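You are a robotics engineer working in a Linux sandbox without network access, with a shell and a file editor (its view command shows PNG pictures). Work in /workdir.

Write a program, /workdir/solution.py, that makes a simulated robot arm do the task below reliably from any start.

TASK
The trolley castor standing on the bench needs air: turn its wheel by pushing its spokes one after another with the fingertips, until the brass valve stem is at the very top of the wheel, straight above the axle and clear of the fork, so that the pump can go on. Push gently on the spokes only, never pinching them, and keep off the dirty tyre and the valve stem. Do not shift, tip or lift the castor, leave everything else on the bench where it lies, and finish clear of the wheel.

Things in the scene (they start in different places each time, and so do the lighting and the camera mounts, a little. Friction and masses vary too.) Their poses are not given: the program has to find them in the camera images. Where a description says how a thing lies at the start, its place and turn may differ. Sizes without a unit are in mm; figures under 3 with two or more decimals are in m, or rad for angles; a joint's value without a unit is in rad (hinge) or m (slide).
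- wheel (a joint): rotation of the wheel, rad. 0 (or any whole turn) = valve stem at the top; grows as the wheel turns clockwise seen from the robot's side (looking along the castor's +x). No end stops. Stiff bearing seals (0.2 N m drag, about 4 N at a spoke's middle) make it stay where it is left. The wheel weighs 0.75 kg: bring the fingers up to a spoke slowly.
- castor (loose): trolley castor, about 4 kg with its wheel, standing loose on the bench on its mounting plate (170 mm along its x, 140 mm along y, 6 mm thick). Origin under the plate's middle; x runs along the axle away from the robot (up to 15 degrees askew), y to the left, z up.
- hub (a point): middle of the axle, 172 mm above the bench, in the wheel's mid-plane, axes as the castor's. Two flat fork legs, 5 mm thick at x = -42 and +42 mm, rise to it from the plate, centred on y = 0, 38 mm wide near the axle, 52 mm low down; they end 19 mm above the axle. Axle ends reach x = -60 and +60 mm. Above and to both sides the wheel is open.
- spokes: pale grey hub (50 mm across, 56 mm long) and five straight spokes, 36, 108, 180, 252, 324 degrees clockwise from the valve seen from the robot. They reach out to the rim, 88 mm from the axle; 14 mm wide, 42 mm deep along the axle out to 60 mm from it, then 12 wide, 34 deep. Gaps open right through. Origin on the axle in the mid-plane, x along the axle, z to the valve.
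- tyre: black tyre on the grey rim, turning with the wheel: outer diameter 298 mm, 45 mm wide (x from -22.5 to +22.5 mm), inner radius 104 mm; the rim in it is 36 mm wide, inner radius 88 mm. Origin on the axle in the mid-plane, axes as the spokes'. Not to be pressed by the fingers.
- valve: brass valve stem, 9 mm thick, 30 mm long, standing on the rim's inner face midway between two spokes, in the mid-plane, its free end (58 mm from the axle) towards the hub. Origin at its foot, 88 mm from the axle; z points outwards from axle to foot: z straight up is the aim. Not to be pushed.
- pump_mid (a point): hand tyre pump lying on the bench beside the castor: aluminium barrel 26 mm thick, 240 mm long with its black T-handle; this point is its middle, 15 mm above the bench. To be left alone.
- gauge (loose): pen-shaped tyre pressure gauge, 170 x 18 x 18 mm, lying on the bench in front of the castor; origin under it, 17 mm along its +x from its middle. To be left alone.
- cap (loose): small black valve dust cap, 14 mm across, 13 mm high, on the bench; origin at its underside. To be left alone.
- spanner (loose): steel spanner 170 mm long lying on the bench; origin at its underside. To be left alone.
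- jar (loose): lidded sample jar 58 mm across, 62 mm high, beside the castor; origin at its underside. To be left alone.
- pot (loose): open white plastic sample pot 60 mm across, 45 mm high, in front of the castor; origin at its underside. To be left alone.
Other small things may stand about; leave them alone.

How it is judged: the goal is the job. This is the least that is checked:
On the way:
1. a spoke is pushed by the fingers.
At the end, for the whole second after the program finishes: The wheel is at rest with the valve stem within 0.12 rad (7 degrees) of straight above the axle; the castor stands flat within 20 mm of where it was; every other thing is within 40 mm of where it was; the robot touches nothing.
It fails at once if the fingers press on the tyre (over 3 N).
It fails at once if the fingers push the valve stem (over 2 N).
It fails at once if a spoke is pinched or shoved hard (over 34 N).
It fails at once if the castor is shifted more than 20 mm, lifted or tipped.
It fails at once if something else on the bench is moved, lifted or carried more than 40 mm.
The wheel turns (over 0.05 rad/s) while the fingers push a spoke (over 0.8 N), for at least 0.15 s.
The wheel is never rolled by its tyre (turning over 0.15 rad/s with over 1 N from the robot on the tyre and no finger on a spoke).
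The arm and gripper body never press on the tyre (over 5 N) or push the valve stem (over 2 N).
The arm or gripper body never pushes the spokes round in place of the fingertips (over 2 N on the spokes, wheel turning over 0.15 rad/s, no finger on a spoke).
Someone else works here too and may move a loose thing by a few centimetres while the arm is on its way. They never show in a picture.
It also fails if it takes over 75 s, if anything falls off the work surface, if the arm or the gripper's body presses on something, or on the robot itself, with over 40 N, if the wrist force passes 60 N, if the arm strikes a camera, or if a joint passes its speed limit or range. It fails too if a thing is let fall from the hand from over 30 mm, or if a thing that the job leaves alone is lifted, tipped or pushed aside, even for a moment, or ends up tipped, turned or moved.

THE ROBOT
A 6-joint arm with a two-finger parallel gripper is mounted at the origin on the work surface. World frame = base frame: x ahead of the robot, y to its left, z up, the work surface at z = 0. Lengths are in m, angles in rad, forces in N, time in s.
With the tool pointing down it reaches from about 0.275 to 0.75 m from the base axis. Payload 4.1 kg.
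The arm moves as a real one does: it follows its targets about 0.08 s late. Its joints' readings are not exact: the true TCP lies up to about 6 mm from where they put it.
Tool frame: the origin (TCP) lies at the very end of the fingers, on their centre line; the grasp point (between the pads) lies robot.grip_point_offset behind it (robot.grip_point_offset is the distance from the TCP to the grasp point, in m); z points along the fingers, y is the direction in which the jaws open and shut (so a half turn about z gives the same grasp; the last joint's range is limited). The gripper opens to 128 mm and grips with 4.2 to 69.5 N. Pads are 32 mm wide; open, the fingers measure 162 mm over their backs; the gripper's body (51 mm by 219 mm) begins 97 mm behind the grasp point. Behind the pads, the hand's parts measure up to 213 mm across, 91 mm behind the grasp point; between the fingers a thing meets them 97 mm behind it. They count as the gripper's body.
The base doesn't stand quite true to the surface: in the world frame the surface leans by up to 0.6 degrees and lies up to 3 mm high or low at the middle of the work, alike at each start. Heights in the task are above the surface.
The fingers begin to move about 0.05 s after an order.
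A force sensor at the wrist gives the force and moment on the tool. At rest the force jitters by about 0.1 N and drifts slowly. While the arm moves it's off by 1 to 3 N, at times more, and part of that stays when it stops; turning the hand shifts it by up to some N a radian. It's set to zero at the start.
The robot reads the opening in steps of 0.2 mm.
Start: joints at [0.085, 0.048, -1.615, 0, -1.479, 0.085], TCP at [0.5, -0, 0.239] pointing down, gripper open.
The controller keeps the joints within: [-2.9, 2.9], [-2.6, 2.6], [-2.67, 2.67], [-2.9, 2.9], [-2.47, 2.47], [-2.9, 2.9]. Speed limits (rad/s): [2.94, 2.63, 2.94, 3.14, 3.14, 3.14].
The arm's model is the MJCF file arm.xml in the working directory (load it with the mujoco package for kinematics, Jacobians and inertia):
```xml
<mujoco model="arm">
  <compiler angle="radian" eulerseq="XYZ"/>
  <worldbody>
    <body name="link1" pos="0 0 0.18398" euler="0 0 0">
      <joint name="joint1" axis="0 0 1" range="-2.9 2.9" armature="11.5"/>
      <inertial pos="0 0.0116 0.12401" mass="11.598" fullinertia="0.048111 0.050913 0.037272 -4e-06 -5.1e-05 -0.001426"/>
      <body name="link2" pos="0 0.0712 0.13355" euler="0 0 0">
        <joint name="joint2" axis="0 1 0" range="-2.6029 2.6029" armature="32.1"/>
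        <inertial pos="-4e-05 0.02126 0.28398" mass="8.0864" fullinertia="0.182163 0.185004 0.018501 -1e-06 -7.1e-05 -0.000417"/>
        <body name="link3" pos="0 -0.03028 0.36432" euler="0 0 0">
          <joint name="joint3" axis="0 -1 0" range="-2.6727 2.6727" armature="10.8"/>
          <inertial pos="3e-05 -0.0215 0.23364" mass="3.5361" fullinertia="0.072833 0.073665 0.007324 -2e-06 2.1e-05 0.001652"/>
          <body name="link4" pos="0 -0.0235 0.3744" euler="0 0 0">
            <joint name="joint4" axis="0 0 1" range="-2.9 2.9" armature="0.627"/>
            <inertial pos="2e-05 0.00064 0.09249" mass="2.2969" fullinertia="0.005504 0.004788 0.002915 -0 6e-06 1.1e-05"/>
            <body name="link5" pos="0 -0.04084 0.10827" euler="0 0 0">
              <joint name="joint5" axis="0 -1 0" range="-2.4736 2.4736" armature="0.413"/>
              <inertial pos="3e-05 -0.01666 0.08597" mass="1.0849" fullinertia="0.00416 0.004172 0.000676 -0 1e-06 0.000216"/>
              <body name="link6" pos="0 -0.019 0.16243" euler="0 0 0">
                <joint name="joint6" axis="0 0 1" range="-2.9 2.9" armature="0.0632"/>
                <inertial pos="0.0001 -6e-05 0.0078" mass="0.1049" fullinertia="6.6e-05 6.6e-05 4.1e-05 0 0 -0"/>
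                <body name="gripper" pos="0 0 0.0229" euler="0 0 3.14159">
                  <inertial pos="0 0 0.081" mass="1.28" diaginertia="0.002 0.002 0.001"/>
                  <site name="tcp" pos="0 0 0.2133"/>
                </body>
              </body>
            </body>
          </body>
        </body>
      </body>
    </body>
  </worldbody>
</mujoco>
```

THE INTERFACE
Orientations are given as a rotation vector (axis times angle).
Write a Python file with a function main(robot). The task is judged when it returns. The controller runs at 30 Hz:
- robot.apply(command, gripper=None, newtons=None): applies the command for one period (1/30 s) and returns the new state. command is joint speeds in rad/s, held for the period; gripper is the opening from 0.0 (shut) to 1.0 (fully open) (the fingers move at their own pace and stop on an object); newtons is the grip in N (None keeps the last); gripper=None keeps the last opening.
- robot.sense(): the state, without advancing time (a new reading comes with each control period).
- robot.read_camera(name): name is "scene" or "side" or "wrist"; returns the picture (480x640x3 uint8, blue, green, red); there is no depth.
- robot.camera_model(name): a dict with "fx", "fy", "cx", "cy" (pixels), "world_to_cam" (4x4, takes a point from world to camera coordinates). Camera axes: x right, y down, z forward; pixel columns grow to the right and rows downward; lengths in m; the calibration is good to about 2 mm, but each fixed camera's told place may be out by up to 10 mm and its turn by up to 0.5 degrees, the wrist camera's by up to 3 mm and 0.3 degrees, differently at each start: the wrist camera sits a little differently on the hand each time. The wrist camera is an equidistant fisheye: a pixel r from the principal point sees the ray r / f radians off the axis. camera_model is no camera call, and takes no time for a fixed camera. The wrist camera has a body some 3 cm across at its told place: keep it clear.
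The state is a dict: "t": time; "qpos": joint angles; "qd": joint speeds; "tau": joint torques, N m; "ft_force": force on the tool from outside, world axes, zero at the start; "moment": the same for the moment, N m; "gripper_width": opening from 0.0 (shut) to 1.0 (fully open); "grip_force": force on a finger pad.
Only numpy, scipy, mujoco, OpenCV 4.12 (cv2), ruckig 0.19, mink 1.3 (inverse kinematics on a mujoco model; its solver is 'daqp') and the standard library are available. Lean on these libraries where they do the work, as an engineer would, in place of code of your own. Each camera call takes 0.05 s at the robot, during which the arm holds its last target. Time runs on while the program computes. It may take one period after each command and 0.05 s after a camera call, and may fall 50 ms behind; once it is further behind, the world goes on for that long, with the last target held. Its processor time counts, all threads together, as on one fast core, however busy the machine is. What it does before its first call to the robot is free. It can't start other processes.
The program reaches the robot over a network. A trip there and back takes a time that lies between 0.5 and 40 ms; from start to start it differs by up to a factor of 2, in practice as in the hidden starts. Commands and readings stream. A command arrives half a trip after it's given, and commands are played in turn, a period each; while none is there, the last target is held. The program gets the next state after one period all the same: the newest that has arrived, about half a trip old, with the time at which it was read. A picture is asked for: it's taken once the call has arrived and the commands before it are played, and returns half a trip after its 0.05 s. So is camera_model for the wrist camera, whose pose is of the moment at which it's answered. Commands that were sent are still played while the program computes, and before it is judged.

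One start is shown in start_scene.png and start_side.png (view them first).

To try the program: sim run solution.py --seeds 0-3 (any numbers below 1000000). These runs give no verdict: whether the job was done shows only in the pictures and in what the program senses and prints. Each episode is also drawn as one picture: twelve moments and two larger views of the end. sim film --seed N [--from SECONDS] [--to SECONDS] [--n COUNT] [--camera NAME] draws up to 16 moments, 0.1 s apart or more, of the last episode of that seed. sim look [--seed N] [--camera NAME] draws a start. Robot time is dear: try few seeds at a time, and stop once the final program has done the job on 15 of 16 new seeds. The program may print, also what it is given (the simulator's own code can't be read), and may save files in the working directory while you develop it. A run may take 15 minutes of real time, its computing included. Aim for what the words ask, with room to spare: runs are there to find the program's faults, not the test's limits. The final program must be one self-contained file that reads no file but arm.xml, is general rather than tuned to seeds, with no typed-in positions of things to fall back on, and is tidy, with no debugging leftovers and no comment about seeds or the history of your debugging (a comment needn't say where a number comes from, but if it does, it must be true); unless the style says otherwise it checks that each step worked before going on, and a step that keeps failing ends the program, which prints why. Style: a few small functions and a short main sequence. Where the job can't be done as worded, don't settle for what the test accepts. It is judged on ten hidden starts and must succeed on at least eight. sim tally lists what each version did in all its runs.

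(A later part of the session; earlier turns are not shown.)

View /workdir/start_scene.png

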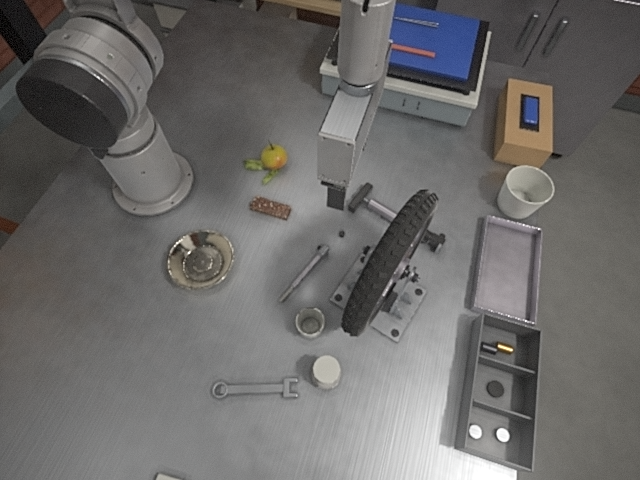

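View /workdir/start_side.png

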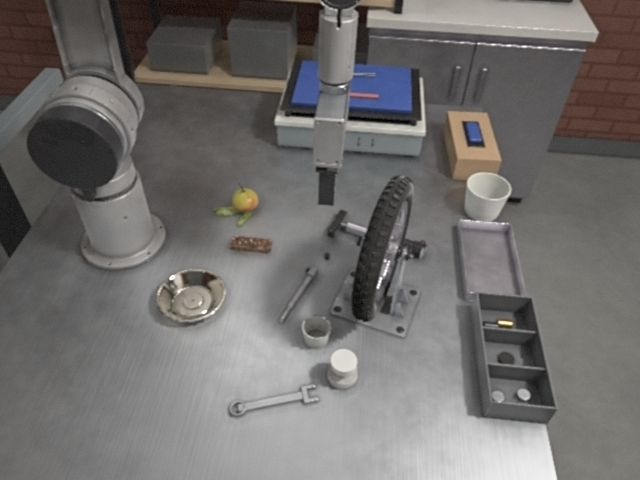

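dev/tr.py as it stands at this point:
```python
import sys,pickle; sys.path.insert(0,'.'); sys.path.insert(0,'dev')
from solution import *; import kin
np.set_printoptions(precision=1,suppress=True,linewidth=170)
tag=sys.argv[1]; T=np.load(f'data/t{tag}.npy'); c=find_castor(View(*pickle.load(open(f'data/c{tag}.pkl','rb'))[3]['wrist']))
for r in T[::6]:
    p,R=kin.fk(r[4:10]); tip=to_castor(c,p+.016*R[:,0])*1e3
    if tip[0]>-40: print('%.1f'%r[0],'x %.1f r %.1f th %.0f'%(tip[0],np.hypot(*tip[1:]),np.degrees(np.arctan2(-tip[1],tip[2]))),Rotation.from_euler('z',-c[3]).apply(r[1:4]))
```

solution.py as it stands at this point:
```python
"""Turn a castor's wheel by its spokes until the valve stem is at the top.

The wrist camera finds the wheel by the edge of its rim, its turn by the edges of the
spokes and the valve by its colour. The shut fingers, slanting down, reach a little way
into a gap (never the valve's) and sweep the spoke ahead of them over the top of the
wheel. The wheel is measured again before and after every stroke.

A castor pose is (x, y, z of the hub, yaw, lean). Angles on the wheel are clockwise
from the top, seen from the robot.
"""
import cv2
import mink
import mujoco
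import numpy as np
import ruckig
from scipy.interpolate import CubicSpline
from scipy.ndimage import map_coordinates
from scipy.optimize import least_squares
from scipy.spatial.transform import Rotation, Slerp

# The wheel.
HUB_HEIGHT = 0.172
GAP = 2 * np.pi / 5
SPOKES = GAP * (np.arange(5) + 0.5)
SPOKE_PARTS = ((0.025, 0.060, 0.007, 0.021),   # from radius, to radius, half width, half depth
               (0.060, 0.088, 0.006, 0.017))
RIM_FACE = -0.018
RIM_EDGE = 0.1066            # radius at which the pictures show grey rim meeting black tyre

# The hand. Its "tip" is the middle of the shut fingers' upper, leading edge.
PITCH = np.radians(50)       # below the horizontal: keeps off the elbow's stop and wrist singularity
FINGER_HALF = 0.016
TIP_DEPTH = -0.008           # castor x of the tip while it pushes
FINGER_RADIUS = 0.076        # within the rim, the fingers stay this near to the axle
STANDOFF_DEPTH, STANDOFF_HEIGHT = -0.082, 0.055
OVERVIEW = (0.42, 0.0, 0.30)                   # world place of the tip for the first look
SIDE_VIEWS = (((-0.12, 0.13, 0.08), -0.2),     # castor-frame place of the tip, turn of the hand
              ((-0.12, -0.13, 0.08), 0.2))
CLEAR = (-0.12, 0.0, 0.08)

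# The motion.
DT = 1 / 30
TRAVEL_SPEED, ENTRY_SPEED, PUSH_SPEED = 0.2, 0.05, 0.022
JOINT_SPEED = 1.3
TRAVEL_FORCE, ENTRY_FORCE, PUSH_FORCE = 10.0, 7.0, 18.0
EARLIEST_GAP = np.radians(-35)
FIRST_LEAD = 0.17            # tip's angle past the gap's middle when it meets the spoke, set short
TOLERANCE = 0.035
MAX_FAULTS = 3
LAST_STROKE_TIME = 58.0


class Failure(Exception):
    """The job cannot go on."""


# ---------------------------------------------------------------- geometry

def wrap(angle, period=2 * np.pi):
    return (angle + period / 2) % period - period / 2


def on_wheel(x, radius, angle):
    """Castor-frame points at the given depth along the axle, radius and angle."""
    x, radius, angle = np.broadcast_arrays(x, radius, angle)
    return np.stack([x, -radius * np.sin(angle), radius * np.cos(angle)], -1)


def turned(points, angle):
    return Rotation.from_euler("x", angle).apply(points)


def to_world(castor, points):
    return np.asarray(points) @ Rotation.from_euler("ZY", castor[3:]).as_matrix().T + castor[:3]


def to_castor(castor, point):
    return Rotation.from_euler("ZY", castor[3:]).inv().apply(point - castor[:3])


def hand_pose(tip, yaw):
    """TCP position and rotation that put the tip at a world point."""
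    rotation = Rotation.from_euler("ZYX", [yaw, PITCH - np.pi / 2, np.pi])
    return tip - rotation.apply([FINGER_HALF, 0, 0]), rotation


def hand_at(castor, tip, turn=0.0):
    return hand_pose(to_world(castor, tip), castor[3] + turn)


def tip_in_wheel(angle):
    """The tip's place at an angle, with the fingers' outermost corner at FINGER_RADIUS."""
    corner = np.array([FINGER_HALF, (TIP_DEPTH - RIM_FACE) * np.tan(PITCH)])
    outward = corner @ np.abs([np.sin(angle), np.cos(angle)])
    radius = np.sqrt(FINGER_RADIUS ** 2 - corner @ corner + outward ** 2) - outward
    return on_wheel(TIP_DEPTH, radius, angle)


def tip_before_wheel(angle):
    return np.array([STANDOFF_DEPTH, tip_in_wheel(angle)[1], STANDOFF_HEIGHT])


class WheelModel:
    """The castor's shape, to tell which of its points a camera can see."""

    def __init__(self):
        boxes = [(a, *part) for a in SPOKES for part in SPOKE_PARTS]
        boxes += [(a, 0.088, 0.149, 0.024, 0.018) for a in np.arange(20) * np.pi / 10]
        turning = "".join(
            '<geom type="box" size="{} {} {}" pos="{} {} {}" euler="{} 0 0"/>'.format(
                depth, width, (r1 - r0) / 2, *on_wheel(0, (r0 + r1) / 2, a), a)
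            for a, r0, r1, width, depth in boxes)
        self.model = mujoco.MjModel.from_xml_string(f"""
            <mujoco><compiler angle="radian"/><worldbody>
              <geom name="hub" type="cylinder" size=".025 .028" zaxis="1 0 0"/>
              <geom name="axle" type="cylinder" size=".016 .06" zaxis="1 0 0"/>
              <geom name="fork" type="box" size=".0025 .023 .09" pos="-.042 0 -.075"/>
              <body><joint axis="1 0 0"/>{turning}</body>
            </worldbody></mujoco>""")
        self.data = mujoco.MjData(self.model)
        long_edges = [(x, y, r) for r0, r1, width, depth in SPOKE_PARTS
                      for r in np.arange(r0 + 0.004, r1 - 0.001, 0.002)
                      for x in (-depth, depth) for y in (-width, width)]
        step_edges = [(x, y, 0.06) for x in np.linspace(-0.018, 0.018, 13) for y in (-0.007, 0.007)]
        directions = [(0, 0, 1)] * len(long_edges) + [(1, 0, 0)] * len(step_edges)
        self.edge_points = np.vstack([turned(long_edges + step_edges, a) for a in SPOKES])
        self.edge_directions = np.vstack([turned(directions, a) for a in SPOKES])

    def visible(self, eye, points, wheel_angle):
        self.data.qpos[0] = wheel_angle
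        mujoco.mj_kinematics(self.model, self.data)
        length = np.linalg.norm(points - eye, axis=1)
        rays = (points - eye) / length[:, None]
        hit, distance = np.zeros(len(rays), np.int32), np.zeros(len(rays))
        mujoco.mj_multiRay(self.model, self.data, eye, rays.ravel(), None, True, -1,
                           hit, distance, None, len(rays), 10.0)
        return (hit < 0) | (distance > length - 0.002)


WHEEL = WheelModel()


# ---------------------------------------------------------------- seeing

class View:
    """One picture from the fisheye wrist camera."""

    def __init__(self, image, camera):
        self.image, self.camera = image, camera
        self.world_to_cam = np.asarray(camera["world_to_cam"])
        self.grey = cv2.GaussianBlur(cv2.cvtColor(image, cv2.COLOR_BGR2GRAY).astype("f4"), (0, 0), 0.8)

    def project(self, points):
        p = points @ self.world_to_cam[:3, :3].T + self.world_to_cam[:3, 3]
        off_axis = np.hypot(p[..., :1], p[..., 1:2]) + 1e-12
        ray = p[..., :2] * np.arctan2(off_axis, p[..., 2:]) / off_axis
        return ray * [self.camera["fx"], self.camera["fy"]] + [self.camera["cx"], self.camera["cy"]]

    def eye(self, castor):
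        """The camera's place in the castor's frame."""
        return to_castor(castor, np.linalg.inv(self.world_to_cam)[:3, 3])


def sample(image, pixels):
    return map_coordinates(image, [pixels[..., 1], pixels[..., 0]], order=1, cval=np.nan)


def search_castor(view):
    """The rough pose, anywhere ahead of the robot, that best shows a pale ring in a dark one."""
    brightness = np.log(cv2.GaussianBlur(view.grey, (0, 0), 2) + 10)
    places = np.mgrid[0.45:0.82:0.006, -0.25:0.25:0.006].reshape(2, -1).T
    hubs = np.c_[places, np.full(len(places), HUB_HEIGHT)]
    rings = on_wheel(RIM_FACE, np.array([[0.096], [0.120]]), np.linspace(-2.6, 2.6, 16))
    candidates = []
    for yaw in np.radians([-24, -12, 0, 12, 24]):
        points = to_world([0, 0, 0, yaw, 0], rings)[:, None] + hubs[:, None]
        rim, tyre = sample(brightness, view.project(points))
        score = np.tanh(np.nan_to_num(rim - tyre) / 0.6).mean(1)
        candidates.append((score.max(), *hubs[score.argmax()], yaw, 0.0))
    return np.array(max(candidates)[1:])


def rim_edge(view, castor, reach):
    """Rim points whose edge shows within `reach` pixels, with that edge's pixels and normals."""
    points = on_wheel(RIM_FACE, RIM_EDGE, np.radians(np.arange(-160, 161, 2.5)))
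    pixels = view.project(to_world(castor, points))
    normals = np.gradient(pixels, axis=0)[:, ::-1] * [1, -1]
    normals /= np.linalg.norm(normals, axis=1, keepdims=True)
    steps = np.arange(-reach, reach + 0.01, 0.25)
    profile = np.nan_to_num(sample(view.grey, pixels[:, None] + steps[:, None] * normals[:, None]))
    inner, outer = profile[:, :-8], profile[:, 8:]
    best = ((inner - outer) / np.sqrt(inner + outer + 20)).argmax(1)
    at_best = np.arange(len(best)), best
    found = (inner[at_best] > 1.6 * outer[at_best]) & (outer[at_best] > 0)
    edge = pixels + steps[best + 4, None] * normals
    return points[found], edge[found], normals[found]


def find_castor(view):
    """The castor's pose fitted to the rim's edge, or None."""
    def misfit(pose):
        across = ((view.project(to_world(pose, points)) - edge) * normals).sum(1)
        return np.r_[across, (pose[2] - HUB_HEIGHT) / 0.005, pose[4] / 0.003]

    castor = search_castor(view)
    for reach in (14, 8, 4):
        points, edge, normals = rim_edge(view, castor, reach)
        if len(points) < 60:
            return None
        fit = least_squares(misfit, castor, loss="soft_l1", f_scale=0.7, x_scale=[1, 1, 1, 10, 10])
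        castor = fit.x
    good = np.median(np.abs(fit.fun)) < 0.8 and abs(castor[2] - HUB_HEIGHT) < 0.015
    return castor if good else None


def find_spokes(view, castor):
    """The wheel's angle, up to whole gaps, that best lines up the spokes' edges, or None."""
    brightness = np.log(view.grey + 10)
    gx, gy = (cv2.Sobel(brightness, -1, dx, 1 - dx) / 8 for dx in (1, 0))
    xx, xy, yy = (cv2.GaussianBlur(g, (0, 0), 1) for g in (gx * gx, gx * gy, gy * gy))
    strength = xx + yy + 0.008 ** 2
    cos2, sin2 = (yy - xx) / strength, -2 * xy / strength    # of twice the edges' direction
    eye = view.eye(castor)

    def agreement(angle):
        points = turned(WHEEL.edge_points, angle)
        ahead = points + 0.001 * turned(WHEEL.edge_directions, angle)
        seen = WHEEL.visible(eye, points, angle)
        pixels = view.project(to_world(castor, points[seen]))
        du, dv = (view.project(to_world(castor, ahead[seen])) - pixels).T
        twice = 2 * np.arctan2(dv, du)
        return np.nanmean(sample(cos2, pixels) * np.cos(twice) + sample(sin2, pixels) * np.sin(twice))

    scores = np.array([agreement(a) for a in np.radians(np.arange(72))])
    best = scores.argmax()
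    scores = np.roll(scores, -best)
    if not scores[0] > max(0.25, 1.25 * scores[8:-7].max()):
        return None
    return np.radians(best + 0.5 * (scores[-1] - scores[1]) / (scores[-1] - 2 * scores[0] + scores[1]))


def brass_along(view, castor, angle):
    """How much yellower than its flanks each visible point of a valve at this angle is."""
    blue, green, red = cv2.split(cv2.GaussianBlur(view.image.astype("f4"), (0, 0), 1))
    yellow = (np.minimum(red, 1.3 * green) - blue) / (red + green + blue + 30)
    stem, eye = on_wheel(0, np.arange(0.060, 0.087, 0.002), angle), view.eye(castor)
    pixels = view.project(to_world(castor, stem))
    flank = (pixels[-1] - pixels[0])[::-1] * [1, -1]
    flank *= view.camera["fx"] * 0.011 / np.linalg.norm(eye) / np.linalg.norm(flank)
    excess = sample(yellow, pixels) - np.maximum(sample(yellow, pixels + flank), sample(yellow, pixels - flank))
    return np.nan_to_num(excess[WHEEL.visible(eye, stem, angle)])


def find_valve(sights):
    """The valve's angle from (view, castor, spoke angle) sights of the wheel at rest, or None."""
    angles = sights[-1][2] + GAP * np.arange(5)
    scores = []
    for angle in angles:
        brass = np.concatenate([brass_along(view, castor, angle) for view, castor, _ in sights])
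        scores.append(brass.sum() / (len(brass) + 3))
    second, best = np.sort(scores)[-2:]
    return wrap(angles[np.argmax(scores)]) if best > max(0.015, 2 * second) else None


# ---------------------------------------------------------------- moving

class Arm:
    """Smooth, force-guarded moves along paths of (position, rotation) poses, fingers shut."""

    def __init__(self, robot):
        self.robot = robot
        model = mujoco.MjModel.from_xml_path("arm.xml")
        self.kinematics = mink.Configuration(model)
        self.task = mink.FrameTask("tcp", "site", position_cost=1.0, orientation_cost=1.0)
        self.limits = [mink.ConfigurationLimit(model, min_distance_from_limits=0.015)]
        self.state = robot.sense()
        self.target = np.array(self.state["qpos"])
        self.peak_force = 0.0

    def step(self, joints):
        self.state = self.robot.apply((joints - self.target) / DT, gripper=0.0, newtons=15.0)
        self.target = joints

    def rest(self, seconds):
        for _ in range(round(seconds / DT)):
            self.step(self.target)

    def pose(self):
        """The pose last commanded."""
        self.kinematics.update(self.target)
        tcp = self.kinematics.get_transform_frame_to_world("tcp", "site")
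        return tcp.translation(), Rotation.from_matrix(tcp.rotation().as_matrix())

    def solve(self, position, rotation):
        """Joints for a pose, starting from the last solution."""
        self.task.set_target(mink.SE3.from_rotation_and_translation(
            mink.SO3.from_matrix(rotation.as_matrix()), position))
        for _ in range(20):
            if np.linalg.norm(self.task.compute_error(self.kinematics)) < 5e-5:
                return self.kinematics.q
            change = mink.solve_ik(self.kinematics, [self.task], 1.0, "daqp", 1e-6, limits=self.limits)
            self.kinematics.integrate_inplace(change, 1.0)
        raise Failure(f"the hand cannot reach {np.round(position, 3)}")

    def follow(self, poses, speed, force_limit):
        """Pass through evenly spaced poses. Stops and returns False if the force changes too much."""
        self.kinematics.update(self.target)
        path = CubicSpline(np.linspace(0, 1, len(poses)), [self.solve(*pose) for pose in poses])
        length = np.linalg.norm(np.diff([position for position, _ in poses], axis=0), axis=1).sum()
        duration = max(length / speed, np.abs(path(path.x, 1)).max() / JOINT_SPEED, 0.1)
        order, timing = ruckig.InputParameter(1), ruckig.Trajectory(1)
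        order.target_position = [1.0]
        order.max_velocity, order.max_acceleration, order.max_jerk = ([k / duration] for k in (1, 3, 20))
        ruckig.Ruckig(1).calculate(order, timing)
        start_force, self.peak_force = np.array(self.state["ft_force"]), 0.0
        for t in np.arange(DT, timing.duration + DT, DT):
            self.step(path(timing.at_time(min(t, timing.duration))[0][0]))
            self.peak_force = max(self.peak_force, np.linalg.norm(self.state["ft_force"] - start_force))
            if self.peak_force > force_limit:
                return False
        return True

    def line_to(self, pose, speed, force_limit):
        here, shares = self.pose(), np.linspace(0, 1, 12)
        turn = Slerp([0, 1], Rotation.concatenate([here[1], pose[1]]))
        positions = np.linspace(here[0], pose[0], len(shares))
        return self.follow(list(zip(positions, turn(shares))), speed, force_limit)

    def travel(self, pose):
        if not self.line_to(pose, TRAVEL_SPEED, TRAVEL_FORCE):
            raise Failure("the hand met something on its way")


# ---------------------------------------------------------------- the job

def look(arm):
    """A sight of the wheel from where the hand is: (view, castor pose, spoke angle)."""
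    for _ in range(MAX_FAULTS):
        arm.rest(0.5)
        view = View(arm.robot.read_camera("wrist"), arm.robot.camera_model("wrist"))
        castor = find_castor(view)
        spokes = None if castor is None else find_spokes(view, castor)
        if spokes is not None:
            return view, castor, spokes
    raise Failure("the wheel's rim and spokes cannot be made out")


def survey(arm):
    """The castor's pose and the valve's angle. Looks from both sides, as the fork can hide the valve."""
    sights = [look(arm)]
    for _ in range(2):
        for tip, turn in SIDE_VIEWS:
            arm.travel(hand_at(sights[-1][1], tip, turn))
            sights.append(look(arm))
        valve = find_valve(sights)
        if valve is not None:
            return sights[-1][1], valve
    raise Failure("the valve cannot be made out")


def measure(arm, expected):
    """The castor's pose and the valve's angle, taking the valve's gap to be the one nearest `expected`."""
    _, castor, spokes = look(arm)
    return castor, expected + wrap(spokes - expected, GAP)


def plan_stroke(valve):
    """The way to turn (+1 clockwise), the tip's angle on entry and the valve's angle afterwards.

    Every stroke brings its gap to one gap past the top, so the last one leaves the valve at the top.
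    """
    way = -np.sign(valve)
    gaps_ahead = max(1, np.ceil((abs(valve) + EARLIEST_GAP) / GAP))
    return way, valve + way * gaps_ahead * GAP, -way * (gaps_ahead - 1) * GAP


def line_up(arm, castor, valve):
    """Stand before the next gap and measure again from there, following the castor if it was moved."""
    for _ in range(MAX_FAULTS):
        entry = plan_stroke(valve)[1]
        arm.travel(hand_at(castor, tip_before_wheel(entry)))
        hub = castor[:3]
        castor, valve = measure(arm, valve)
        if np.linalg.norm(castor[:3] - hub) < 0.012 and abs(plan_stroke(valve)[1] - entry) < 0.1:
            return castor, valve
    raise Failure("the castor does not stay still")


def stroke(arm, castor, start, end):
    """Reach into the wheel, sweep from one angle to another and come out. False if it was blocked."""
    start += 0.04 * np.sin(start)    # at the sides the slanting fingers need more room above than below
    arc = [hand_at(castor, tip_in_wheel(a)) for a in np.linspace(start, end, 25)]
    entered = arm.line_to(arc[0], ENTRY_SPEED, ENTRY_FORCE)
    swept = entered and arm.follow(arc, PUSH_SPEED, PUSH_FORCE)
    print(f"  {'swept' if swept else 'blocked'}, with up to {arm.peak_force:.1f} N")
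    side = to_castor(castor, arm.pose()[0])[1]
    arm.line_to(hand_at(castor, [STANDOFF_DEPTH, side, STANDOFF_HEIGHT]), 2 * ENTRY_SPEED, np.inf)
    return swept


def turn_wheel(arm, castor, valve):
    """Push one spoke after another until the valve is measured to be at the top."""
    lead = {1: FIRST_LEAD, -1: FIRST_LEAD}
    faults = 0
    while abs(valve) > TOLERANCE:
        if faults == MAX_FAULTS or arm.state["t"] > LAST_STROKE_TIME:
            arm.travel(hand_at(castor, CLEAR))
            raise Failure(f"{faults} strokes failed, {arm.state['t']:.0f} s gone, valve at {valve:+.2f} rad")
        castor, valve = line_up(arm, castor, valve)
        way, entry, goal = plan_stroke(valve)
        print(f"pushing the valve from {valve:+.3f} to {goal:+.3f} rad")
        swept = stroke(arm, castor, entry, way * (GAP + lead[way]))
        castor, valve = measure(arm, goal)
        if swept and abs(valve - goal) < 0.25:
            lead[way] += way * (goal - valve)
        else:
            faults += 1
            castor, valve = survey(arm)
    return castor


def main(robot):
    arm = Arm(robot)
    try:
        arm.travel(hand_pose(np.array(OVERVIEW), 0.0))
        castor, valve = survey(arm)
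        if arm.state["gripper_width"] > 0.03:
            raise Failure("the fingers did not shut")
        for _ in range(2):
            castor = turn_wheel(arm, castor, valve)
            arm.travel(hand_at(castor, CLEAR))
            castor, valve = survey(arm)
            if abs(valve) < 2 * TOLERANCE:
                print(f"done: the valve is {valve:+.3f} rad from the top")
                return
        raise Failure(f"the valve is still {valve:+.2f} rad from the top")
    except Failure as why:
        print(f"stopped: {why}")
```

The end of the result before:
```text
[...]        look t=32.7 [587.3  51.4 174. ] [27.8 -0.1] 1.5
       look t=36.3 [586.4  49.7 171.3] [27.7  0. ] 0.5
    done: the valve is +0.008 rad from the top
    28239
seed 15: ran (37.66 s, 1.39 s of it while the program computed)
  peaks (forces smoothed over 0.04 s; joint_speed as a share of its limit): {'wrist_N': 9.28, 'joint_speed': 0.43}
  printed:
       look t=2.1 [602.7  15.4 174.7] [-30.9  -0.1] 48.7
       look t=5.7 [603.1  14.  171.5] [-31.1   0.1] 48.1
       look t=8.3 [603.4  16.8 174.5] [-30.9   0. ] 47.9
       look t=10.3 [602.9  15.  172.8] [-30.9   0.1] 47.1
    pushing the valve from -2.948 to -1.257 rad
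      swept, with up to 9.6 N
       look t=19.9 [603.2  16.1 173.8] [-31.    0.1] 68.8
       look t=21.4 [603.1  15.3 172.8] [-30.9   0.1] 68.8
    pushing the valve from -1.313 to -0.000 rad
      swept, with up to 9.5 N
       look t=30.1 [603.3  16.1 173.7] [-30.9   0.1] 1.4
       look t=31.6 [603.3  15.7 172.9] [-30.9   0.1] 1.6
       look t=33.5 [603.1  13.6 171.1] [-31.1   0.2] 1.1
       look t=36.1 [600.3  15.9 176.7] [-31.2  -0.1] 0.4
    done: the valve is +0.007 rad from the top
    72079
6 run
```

```bash
cd /workdir; python3 dev/tr.py 28239; echo; python3 dev/tr.py 12624 | head -50
```

View /workdir/pics/film_14_15.png

```bash
ls /workdir/pics
```

```text
10.9 x -35.0 r 58.0 th -15 [0.6 0.4 0.3]
11.2 x -25.0 r 58.7 th -15 [ 0.  -0.2  0.8]
11.3 x -15.2 r 59.2 th -15 [ 0.8 -0.4  0.6]
11.6 x -8.9 r 59.2 th -15 [ 0.1  0.1 -0.1]
11.8 x -8.0 r 59.5 th -14 [ 0.1 -0.2  0. ]
11.9 x -7.9 r 60.0 th -14 [ 0.3  0.4 -0.1]
12.2 x -7.8 r 60.9 th -11 [0.1 0.3 0.1]
12.3 x -7.9 r 61.2 th -6 [0.4 0.5 0.1]
12.6 x -8.2 r 61.5 th -3 [ 0.7  5.2 -1.9]
12.8 x -8.4 r 61.6 th 1 [-0.2  5.2 -1.5]
12.9 x -8.4 r 60.4 th 5 [-1.2  5.5 -0.5]
13.2 x -8.4 r 59.5 th 10 [-0.8  5.5 -0.4]
13.3 x -8.2 r 59.1 th 14 [-0.7  5.  -0. ]
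13.6 x -8.2 r 58.5 th 19 [-0.5  4.8  0.2]
13.8 x -8.3 r 57.9 th 23 [-1.6  4.6  0.5]
13.9 x -8.3 r 57.3 th 27 [-1.5  5.2  0.5]
14.2 x -8.3 r 56.9 th 32 [-0.8  4.4  1.2]
14.3 x -8.0 r 56.9 th 36 [-1.1  4.8  1.3]
14.6 x -8.0 r 56.6 th 40 [-2.   4.5  1.3]
14.8 x -8.0 r 56.4 th 45 [-2.   4.4  2.1]
14.9 x -7.9 r 56.5 th 49 [-2.4  4.   3.1]
15.2 x -7.9 r 56.4 th 53 [-1.6  2.8  2.7]
15.3 x -7.9 r 56.6 th 58 [-2.1  3.   3.4]
15.6 x -7.9 r 56.4 th 62 [-2.1  2.8  3.2]
15.8 x -7.9 r 56.7 th 66 [-2.5  4.3  2.9]
15.9 x -7.6 r 57.2 th 70 [-2.6  4.8  5.1]
16.1 x -7.4 r 57.5 th 74 [-2.8  4.9  5.8]
16.4 x -7.5 r 58.0 th 78 [-2.4  3.9  5.7]
16.6 x -7.6 r 58.3 th 81 [-2.5  3.7  5.4]
16.8 x -7.5 r 58.3 th 81 [-2.7  4.   5.6]
16.9 x -10.7 r 58.5 th 81 [ 0.7 -0.1  0.3]
17.1 x -24.0 r 59.9 th 73 [ 0.7 -0.4  0.9]
21.5 x -31.0 r 59.0 th -0 [ 0.3 -0.7 -0.1]
21.7 x -21.0 r 59.9 th -1 [ 0.6 -0.4  0.3]
21.9 x -11.7 r 60.6 th -1 [ 0.8  0.2 -0.4]
22.1 x -7.4 r 60.7 th -1 [ 0.2 -0.1 -0.2]
22.3 x -7.2 r 61.1 th -1 [-0.  -0.1 -0.2]
22.5 x -7.2 r 62.0 th 0 [-0.3  0.2 -0.1]
22.7 x -6.8 r 63.0 th 4 [ 0.8 -0.2  0.3]
22.9 x -7.0 r 61.5 th 8 [1.1 3.4 1.6]
23.1 x -6.9 r 60.8 th 12 [0.9 5.4 0.8]
23.3 x -7.0 r 60.1 th 16 [-0.9  5.1  0.1]
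23.5 x -6.9 r 59.5 th 21 [-1.7  5.4  0.3]
23.7 x -6.8 r 59.1 th 25 [-0.6  4.8  0.5]
23.9 x -6.7 r 58.9 th 29 [-0.7  4.7  1.7]
24.1 x -6.4 r 58.9 th 34 [-1.2  4.6  0.9]
24.3 x -6.2 r 59.0 th 38 [-1.9  4.5  1.5]
24.5 x -6.1 r 59.0 th 42 [-1.4  5.   1.6]
24.7 x -5.9 r 59.1 th 46 [-2.5  2.9  2.2]
24.9 x -5.8 r 59.2 th 50 [-1.9  3.6  2.8]
25.1 x -5.8 r 59.3 th 54 [-1.5  3.2  2.5]
25.3 x -5.7 r 59.5 th 58 [-1.5  3.2  2.9]
25.5 x -5.7 r 59.5 th 63 [-2.   2.9  2.3]
25.7 x -5.6 r 59.8 th 67 [-1.9  3.3  3.1]
25.9 x -5.5 r 60.2 th 70 [-2.9  4.6  4.6]
26.1 x -5.1 r 60.8 th 74 [-2.9  4.4  5.3]
26.3 x -4.9 r 61.6 th 78 [-2.2  4.1  5.4]
26.5 x -4.9 r 62.2 th 82 [-3.4  3.6  5.5]
26.7 x -5.0 r 62.8 th 85 [-2.4  2.6  4.9]
26.9 x -5.0 r 62.8 th 86 [-2.9  3.   5.2]
27.1 x -5.8 r 63.3 th 86 [ 0.8 -0.9  0.4]
27.3 x -16.0 r 63.0 th 81 [ 1.2 -0.8  0.3]
27.5 x -31.9 r 67.6 th 70 [1.1 0.2 0.3]

12.3 x -31.2 r 59.4 th -34 [ 0.8 -0.4 -0.1]
12.5 x -21.2 r 58.6 th -34 [-0.4 -0.1 -0.2]
12.7 x -12.0 r 57.6 th -35 [ 0.8 -0.5 -0.9]
12.9 x -7.8 r 56.9 th -36 [ 0.7 -0.2 -0.3]
13.1 x -7.5 r 57.7 th -35 [ 0.4  0.1 -0.3]
13.3 x -7.4 r 57.9 th -35 [ 0.7  0.3 -0.6]
13.5 x -7.3 r 58.4 th -31 [ 0.7 -0.3 -0.3]
13.7 x -7.3 r 58.8 th -26 [ 0.6 -0.  -0.4]
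13.9 x -7.5 r 58.9 th -22 [ 0.5 -0.1 -1. ]
14.1 x -7.8 r 59.3 th -19 [ 2.   4.7 -3.6]
14.3 x -8.2 r 59.4 th -15 [ 1.1  5.1 -3.8]
14.5 x -8.3 r 60.0 th -11 [ 0.2  4.7 -3.6]
14.7 x -8.3 r 60.8 th -6 [-0.3  5.4 -3.3]
14.9 x -8.3 r 61.7 th -2 [-0.3  5.6 -2.9]
15.1 x -8.3 r 61.1 th 2 [-0.7  5.8 -1.9]
15.3 x -8.3 r 60.1 th 7 [-1.7  6.3 -2.2]
15.5 x -8.3 r 59.1 th 11 [-1.5  6.1 -0.9]
15.7 x -8.4 r 58.2 th 15 [-1.   5.8 -0.5]
15.9 x -8.5 r 57.5 th 20 [-0.7  6.  -0.7]
16.1 x -8.5 r 56.8 th 24 [-1.5  6.   0.2]
16.3 x -8.5 r 56.2 th 28 [-1.7  5.9  0.4]
16.5 x -8.5 r 55.7 th 33 [-2.1  6.1  0.7]
16.7 x -8.5 r 55.3 th 37 [-2.4  5.9  1.3]
16.9 x -8.4 r 55.1 th 41 [-2.6  5.8  1.6]
17.1 x -8.4 r 54.9 th 46 [-3.   6.2  1.6]
17.3 x -8.3 r 54.9 th 50 [-3.1  5.7  2. ]
17.5 x -8.2 r 55.0 th 54 [-2.6  5.4  2.2]
17.7 x -7.9 r 55.4 th 58 [-4.2  5.3  2.2]
17.9 x -7.6 r 55.8 th 62 [-2.7  4.4  2.4]
18.1 x -7.4 r 56.0 th 67 [-3.4  6.2  4.9]
18.3 x -7.3 r 56.1 th 71 [-4.1  6.3  5.7]
18.5 x -7.2 r 56.5 th 75 [-4.9  5.8  6.2]
18.7 x -7.2 r 57.1 th 79 [-3.6  4.6  5.6]
18.9 x -7.2 r 57.3 th 80 [-3.3  4.5  5.4]
19.1 x -7.4 r 57.6 th 80 [-0.7  2.2  2.6]
19.3 x -16.2 r 58.0 th 78 [ 1.4 -0.3 -0.2]
19.5 x -32.1 r 62.3 th 66 [ 1.7 -0.1  1.3]
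23.6 x -36.5 r 59.8 th 1 [ 1.1 -0.5  0. ]
23.8 x -26.5 r 60.8 th 1 [-0.   0.4 -0.7]
24.0 x -16.6 r 61.8 th 1 [ 0.6 -0.  -0.2]
24.2 x -9.3 r 62.1 th 1 [ 0.3  0.1 -0.2]
24.4 x -7.9 r 62.3 th 1 [ 0.3 -0.4 -0.1]
24.6 x -7.9 r 62.9 th 1 [0.5 0.1 0. ]
24.8 x -7.8 r 62.6 th 3 [ 0.4 -0.  -0.3]
25.0 x -7.7 r 61.3 th 8 [ 0.1 -0.  -0.2]
25.2 x -7.6 r 60.3 th 12 [0.1 4.9 0.4]
25.4 x -8.0 r 59.3 th 16 [0.8 4.8 0.5]
25.6 x -8.2 r 58.3 th 21 [0.3 5.  0.2]
25.8 x -8.4 r 57.5 th 25 [-0.6  5.4  0.8]
26.0 x -8.5 r 56.8 th 29 [-1.   5.8  0.6]
```

```text
The path /workdir/pics/film_14_15.png does not exist. Please provide a valid path.
```

```text
film_10_4.png
film_10_5.png
film_10_6.png
film_10_7.png
film_10_8.png
film_10_9.png
film_12_3.png
film_12_4.png
film_18_10.png
film_18_11.png
film_18_12.png
film_18_13.png
film_18_14.png
film_18_15.png
film_4_1.png
film_4_2.png
film_4_3.png
look_1.png
look_2.png
look_3.png
look_4.png
look_5.png
look_6.png
look_7.png
```

```bash
cd /workdir; sed -i 's/np.radians(\[-24, -12, 0, 12, 24\])/np.radians(np.arange(-36, 37, 12))/' solution.py; cat > dev/tail2.py <<'E'

def main(robot):
    arm=Arm(robot); arm.travel(hand_pose(np.array(OVERVIEW),0.))
    _,castor,sp=look(arm); valve=-2.756+wrap(sp+2.756,GAP)
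    castor,valve=line_up(arm,castor,valve); way,entry,goal=plan_stroke(valve)
    arm.line_to(hand_at(castor,tip_in_wheel(entry)),ENTRY_SPEED,ENTRY_FORCE)
    A=np.linspace(entry,1.45,9); ims=[]
    def rep(a):
        v=View(robot.read_camera('wrist'),robot.camera_model('wrist')); c=find_castor(v); ims.append(robot.read_camera('scene'))
        print('%.0f'%np.degrees(a),None if c is None else ((to_castor(castor,c[:3])*1e3).round(1),np.degrees(c[3:]-castor[3:]).round(2)),Rotation.from_euler('z',-castor[3]).apply(arm.state['ft_force']).round(1))
    arm.rest(.3); rep(entry)
    for i,(a,b) in enumerate(zip(A,A[1:])):
        arm.follow([hand_at(castor,tip_in_wheel(x)) for x in np.linspace(a,b,5)],PUSH_SPEED,18); arm.rest(.3); rep(b)
        if i in(2,7): arm.rest(1.5); rep(b)
    np.save('data/sc.npy',ims)
E
cat solution.py dev/tail2.py > dev/run2.py; sim run dev/run2.py --seeds 14
```

View /workdir/pics/film_18_15.png

```text
seed 14: ran (24.53 s, 1.85 s of it while the program computed)
  peaks (forces smoothed over 0.04 s; joint_speed as a share of its limit): {'wrist_N': 8.53, 'joint_speed': 0.43}
  printed:
    -14 (array([ 0.5, -1.1,  3.2]), array([1.37, 0.17])) [0.2 0.  0. ]
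    -2 (array([ 1. , -0.4,  0.9]), array([1.25, 0.28])) [-0.7  4.7 -1.4]
    10 (array([ 3.3, -0.3, -5.2]), array([2.38, 0.71])) [1.  2.6 1.9]
    22 None [-1.3  4.1  0.3]
    22 None [-2.3  3.9 -0.2]
    35 (array([-0.5, -4. , -0.2]), array([ 1.64, -0.02])) [-0.   3.3  1.9]
    47 (array([-0.5, -3.9, -0.4]), array([1.62, 0.03])) [-2.4  4.6  1.4]
    59 (array([ 0.3,  2.6, -9.8]), array([0.24, 0.16])) [-1.6  3.2  2.6]
    71 (array([ 0. ,  4.5, -7.8]), array([-0.17,  0.4 ])) [-2.7  4.7  5. ]
    83 (array([ 0. , -5.4, -0.2]), array([2.63, 0.03])) [-2.7  3.6  5.9]
    83 (array([ 0.1, -5.3, -0.3]), array([2.65, 0.03])) [-2.8  3.7  5.8]
seed 14 drawn, picture: /workdir/pics/film_19_14.png
1 run
```

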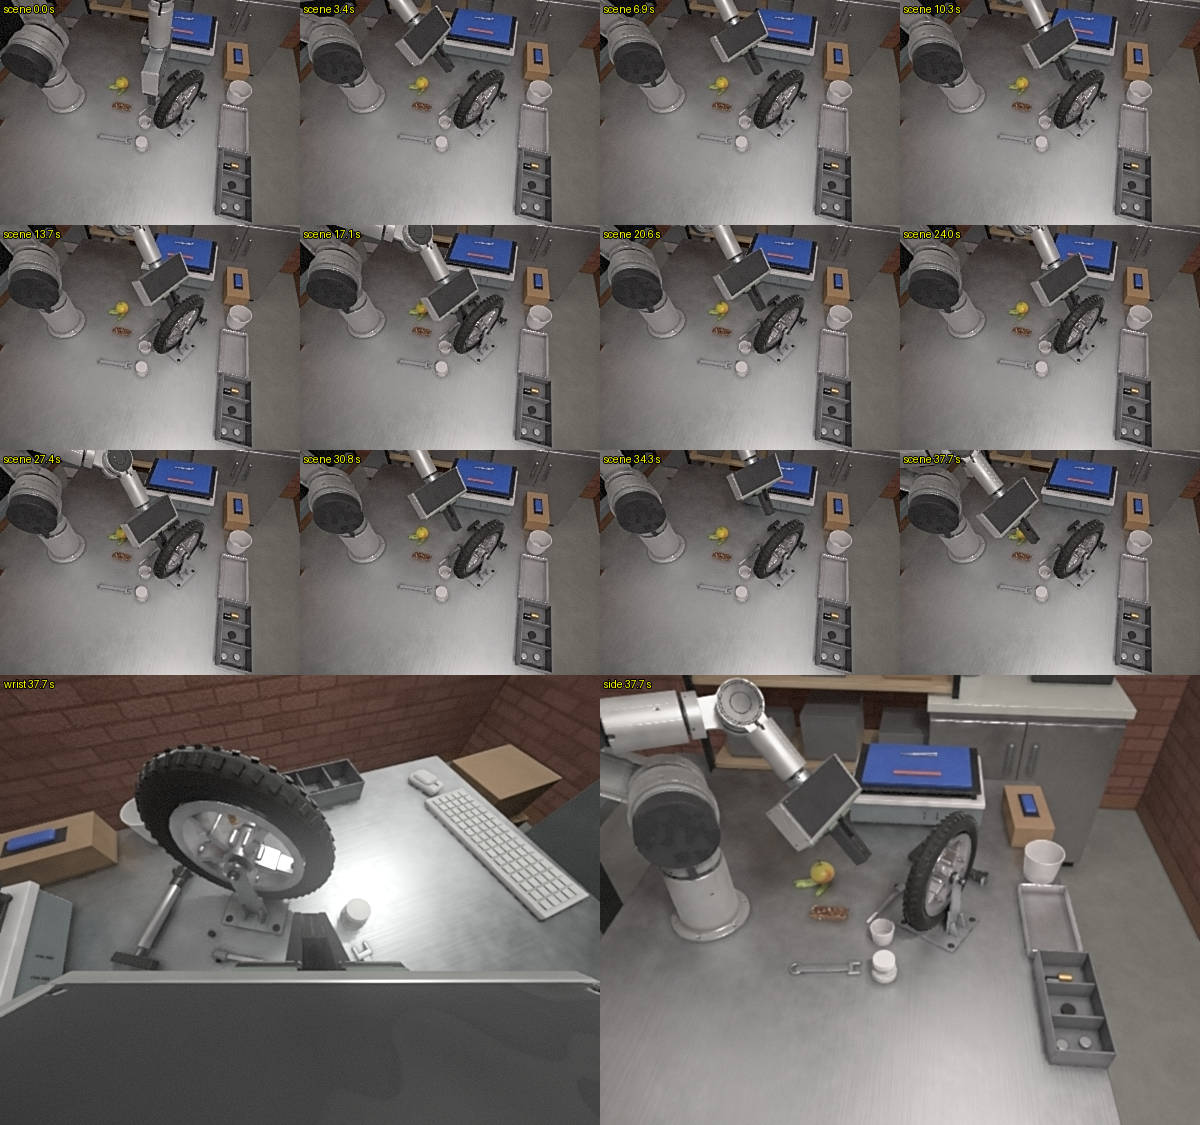

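```bash
cd /workdir; python3 -c "
import numpy as np,cv2
I=np.load('data/sc.npy'); cv2.imwrite('m.png',np.hstack([cv2.resize(I[i][130:330,280:480],None,fx=4,fy=4,interpolation=cv2.INTER_CUBIC) for i in (0,-1)]))"
```

View /workdir/m.png

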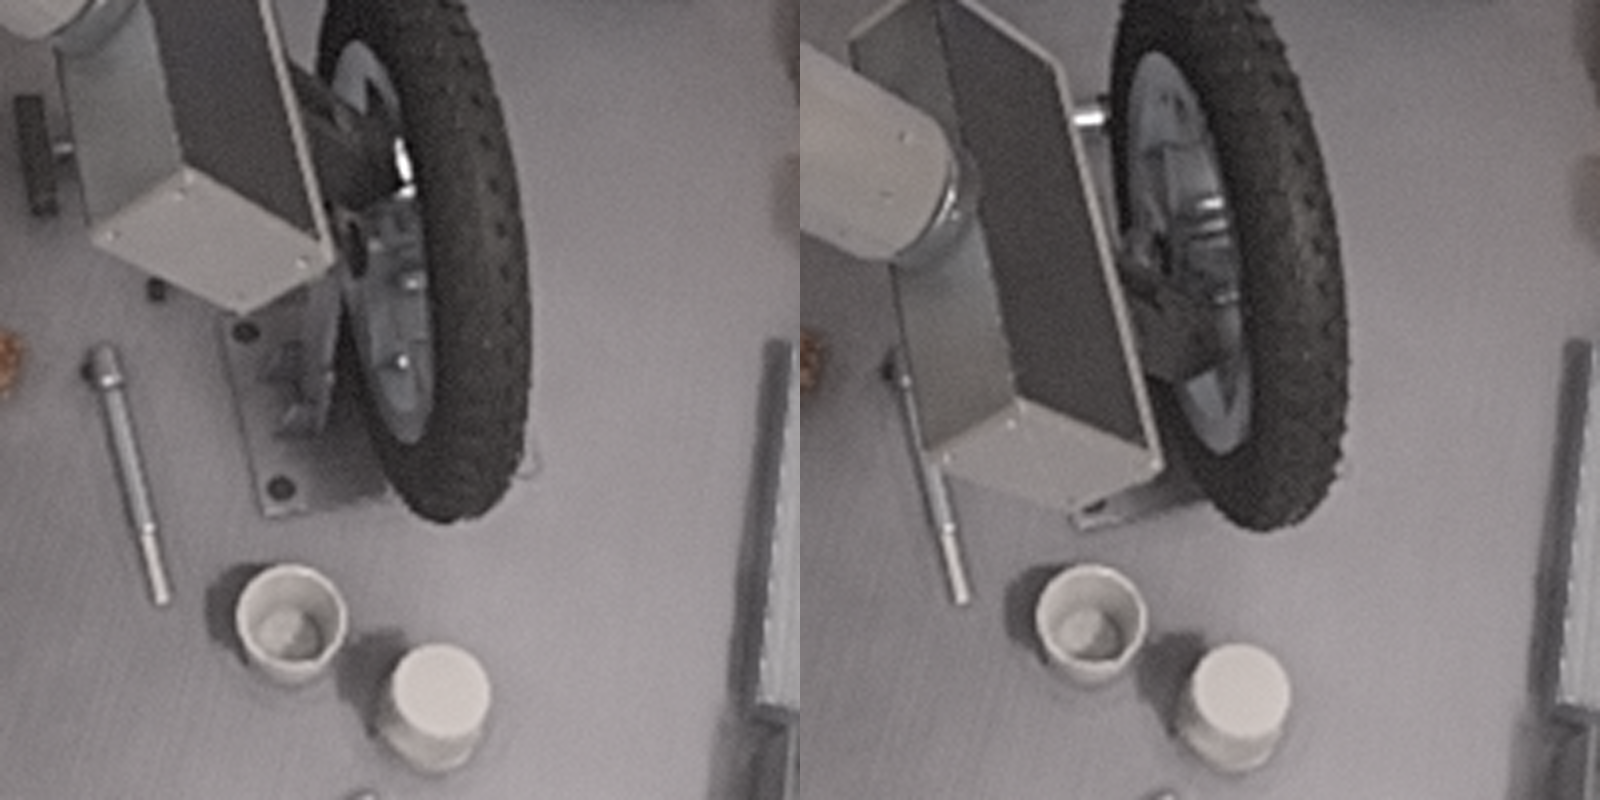

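```bash
cd /workdir; python3 -c "
import numpy as np,cv2
I=np.load('data/sc.npy')
for a,im in zip([-14,-2,10,22,22,35,47,59,71,83,83],I):
    g=im.astype('f4').mean(2); 
    def edge(p):
        t=(p[:3].mean()+p[-3:].mean())/2; k=np.argmax(p>t); return k-1+(t-p[k-1])/(p[k]-p[k-1])
    print(a,'right %.2f bottom %.2f'%(np.mean([edge(g[y,400:425]) for y in range(205,240)]),np.mean([edge(g[252:268,x]) for x in range(388,400)])))"
```

```text
-14 right 11.96 bottom 7.90
-2 right 11.97 bottom 7.98
10 right 13.51 bottom 8.97
22 right 13.50 bottom 8.95
22 right 13.50 bottom 8.94
35 right 14.69 bottom 9.51
47 right 14.69 bottom 9.49
59 right 15.39 bottom 9.60
71 right 15.66 bottom 9.84
83 right 16.30 bottom 9.98
83 right 16.31 bottom 9.96
```

```bash
cd /workdir; cat > dev/toy.py <<'E'
import sys; sys.path.insert(0,'.')
from solution import *
np.set_printoptions(precision=1,suppress=True,linewidth=170)
def build(mu,muf):
    g="".join('<geom type="box" size="{} {} {}" pos="{} {} {}" euler="{} 0 0" mass="0.001" class="w"/>'.format(d,w,(r1-r0)/2,*on_wheel(0,(r0+r1)/2,a),a) for a in SPOKES for r0,r1,w,d in SPOKE_PARTS)
    R=hand_pose(np.zeros(3),0)[1]; q=' '.join(map(str,R.as_quat(scalar_first=True))); p=' '.join(map(str,R.apply([-.016,0,-.04])))
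    return mujoco.MjModel.from_xml_string(f'''<mujoco><compiler angle="radian"/><option timestep=".001" cone="elliptic" impratio="10" noslip_iterations="3" integrator="implicitfast"/>
    <default><geom solref=".005 1"/><default class="w"><geom contype="2" conaffinity="2" friction="{muf}"/></default></default><worldbody><geom type="plane" size="1 1 1" pos="0 0 -.172" friction="{mu}"/>
    <body><freejoint/><geom type="box" size=".085 .07 .003" pos="0 0 -.169" mass="3.25" friction="{mu}"/>
    <body><joint axis="1 0 0" frictionloss=".2" solreffriction=".004 1" solimpfriction=".99 .999 .001"/><inertial pos="0 0 0" mass=".75" diaginertia=".01 .005 .005"/><geom class="w" type="cylinder" size=".025 .028" zaxis="1 0 0"/>{g}</body></body>
    <body gravcomp="1"><joint name="x" type="slide" axis="1 0 0"/><joint name="y" type="slide" axis="0 1 0"/><joint name="z" type="slide" axis="0 0 1"/><geom class="w" type="box" size=".016 .016 .04" pos="{p}" quat="{q}" mass="3"/></body>
    </worldbody><actuator>{"".join(f'<position joint="{j}" kp="15000" kv="400"/>' for j in "xyz")}</actuator></mujoco>''')
def run(path,gap,end,mu,muf=.8,err=(0,0,0),show=False):
    m=build(mu,muf); d=mujoco.MjData(m); d.qpos[7]=gap; A=np.linspace(gap+.04*np.sin(gap),end,200); P=np.array([path(a) for a in A])+err
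    s=np.r_[0,np.cumsum(np.linalg.norm(np.diff(P,axis=0),axis=1))]; d.qpos[8:]=P[0]; F=[]
    for i,t in enumerate(np.arange(0,s[-1]/.022+.3,.001)):
        d.ctrl[:]=[np.interp(t*.022,s,P[:,k]) for k in range(3)]; mujoco.mj_step(m,d); F.append(-d.actuator_force.copy())
        if show and i%250==249: print('   th %.0f spoke %.0f'%(np.degrees(np.interp(t*.022,s,A)),np.degrees(d.qpos[7])+36),np.mean(F[-100:],0),d.qpos[:2]*1e3)
    return np.hypot(*d.qpos[:2])*1e3,np.degrees(2*d.qpos[6]),np.degrees(d.qpos[7])
if __name__=='__main__':
    r=np.radians
    print(run(tip_in_wheel,r(-15),r(82),.3,show=True))
    def cap(Y):
        def f(a):
            p=tip_in_wheel(a); k=min(1,Y/max(abs(p[1]),1e-9)); return p*[1,k,k]
        return f
    for mu in (.2,.17,.15,.13,.11,.09):
        print(mu,'top',np.array(run(tip_in_wheel,r(-15),r(82),mu)),'side',np.array(run(tip_in_wheel,r(24),r(105),mu)),'cap54',np.array(run(cap(.054),r(24),r(105),mu)),'cap52',np.array(run(cap(.052),r(24),r(105),mu)),'late',np.array(run(cap(.054),r(40),r(120),mu)))
    print(run(cap(.054),r(24),r(120),.3,show=True))
E
python3 dev/toy.py
```

```text
   th -10 spoke 21 [0. 0. 0.] [0. 0.]
   th -5 spoke 21 [0. 0. 0.] [0. 0.]
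   th -0 spoke 24 [-1.2  4.3 -1.4] [-0. -0.]
   th 5 spoke 29 [-1.4  4.3 -1. ] [-0. -0.]
   th 10 spoke 35 [-1.6  4.4 -0.6] [-0. -0.]
   th 15 spoke 40 [-1.9  4.4 -0.2] [-0. -0.]
   th 20 spoke 46 [-2.1  4.4  0.1] [-0. -0.]
   th 26 spoke 51 [-2.2  4.3  0.4] [-0. -0.]
   th 31 spoke 56 [-2.4  4.3  0.7] [ 0. -0.]
   th 37 spoke 61 [-2.5  4.2  1.1] [ 0. -0.]
   th 42 spoke 65 [-2.3  2.6  2.3] [-0. -0.]
   th 48 spoke 70 [-2.4  2.6  2.4] [-0. -0.]
   th 53 spoke 74 [-2.4  2.7  2.4] [-0. -0.]
   th 59 spoke 79 [-2.5  2.8  2.5] [-0. -0.]
   th 65 spoke 83 [-2.6  2.9  2.7] [-0. -0.]
   th 70 spoke 88 [-2.8  3.1  2.8] [-0. -0.]
   th 76 spoke 94 [-3.6  4.4  4.7] [ 0. -0.]
   th 81 spoke 101 [-3.8  3.7  4.9] [ 0. -0.]
   th 82 spoke 103 [-3.   2.3  3.1] [-0. -0.]
(np.float64(0.009893373831739789), np.float64(0.0025675372815836166), np.float64(67.18543546103174))
0.2 top [ 0.2  0.  67.2] side [ 0.   0.  95.5] cap54 [ 0.   0.  96.2] cap52 [ 0.   0.  97.4] late [  0.    0.  111.7]
0.17 top [ 0.6  0.2 67.1] side [ 0.1  0.  95.5] cap54 [ 0.   0.  96.2] cap52 [ 0.1  0.  97.4] late [  0.    0.  111.7]
0.15 top [ 1.5  0.5 66.9] side [ 0.5  0.2 95.6] cap54 [ 0.2  0.1 96.2] cap52 [ 0.2  0.  97.2] late [  0.1   0.1 111.8]
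0.13 top [ 3.5  1.  66.7] side [ 1.1  0.4 95.7] cap54 [ 0.5  0.2 96.3] cap52 [ 0.4  0.2 97.2] late [  0.3   0.1 111.9]
0.11 top [ 7.7  2.  67.8] side [ 1.8  0.7 96. ] cap54 [ 1.1  0.5 96.3] cap52 [ 0.8  0.4 97.1] late [  0.6   0.3 111.9]
0.09 top [10.9  2.6 69.7] side [ 2.8  1.1 96.4] cap54 [ 1.8  0.8 96.3] cap52 [ 1.4  0.6 97.1] late [  1.    0.4 112. ]
   th 30 spoke 60 [ 0. -0.  0.] [0. 0.]
   th 36 spoke 60 [-0.3  1.4  0.8] [ 0. -0.]
   th 41 spoke 65 [-2.2  2.5  2.3] [ 0. -0.]
   th 47 spoke 69 [-2.3  2.6  2.4] [ 0. -0.]
   th 53 spoke 73 [-2.4  2.7  2.4] [ 0. -0.]
   th 58 spoke 78 [-2.5  2.8  2.5] [ 0. -0.]
   th 64 spoke 83 [-2.6  2.9  2.6] [ 0. -0.]
   th 69 spoke 87 [-2.8  3.1  2.8] [ 0. -0.]
   th 75 spoke 93 [-2.7  0.   5.9] [0. 0.]
   th 80 spoke 102 [-2.7 -5.6  5.3] [0. 0.]
   th 86 spoke 110 [-2.8  0.5  5.3] [ 0. -0.]
   th 92 spoke 117 [-3.4  2.1  5.8] [ 0. -0.]
   th 98 spoke 124 [-3.3  1.3  5.8] [ 0. -0.]
   th 103 spoke 130 [-2.9  0.6  5.5] [ 0. -0.]
   th 109 spoke 135 [-2.6 -0.2  5.3] [ 0. -0.]
   th 114 spoke 141 [-2.3 -0.6  5. ] [ 0. -0.]
   th 120 spoke 147 [-2.  -1.2  4.7] [0. 0.]
   th 120 spoke 148 [-1.5 -0.9  3.2] [ 0. -0.]
(np.float64(0.0007787383856514913), np.float64(8.002912018331172e-05), np.float64(111.73645480321707))
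```

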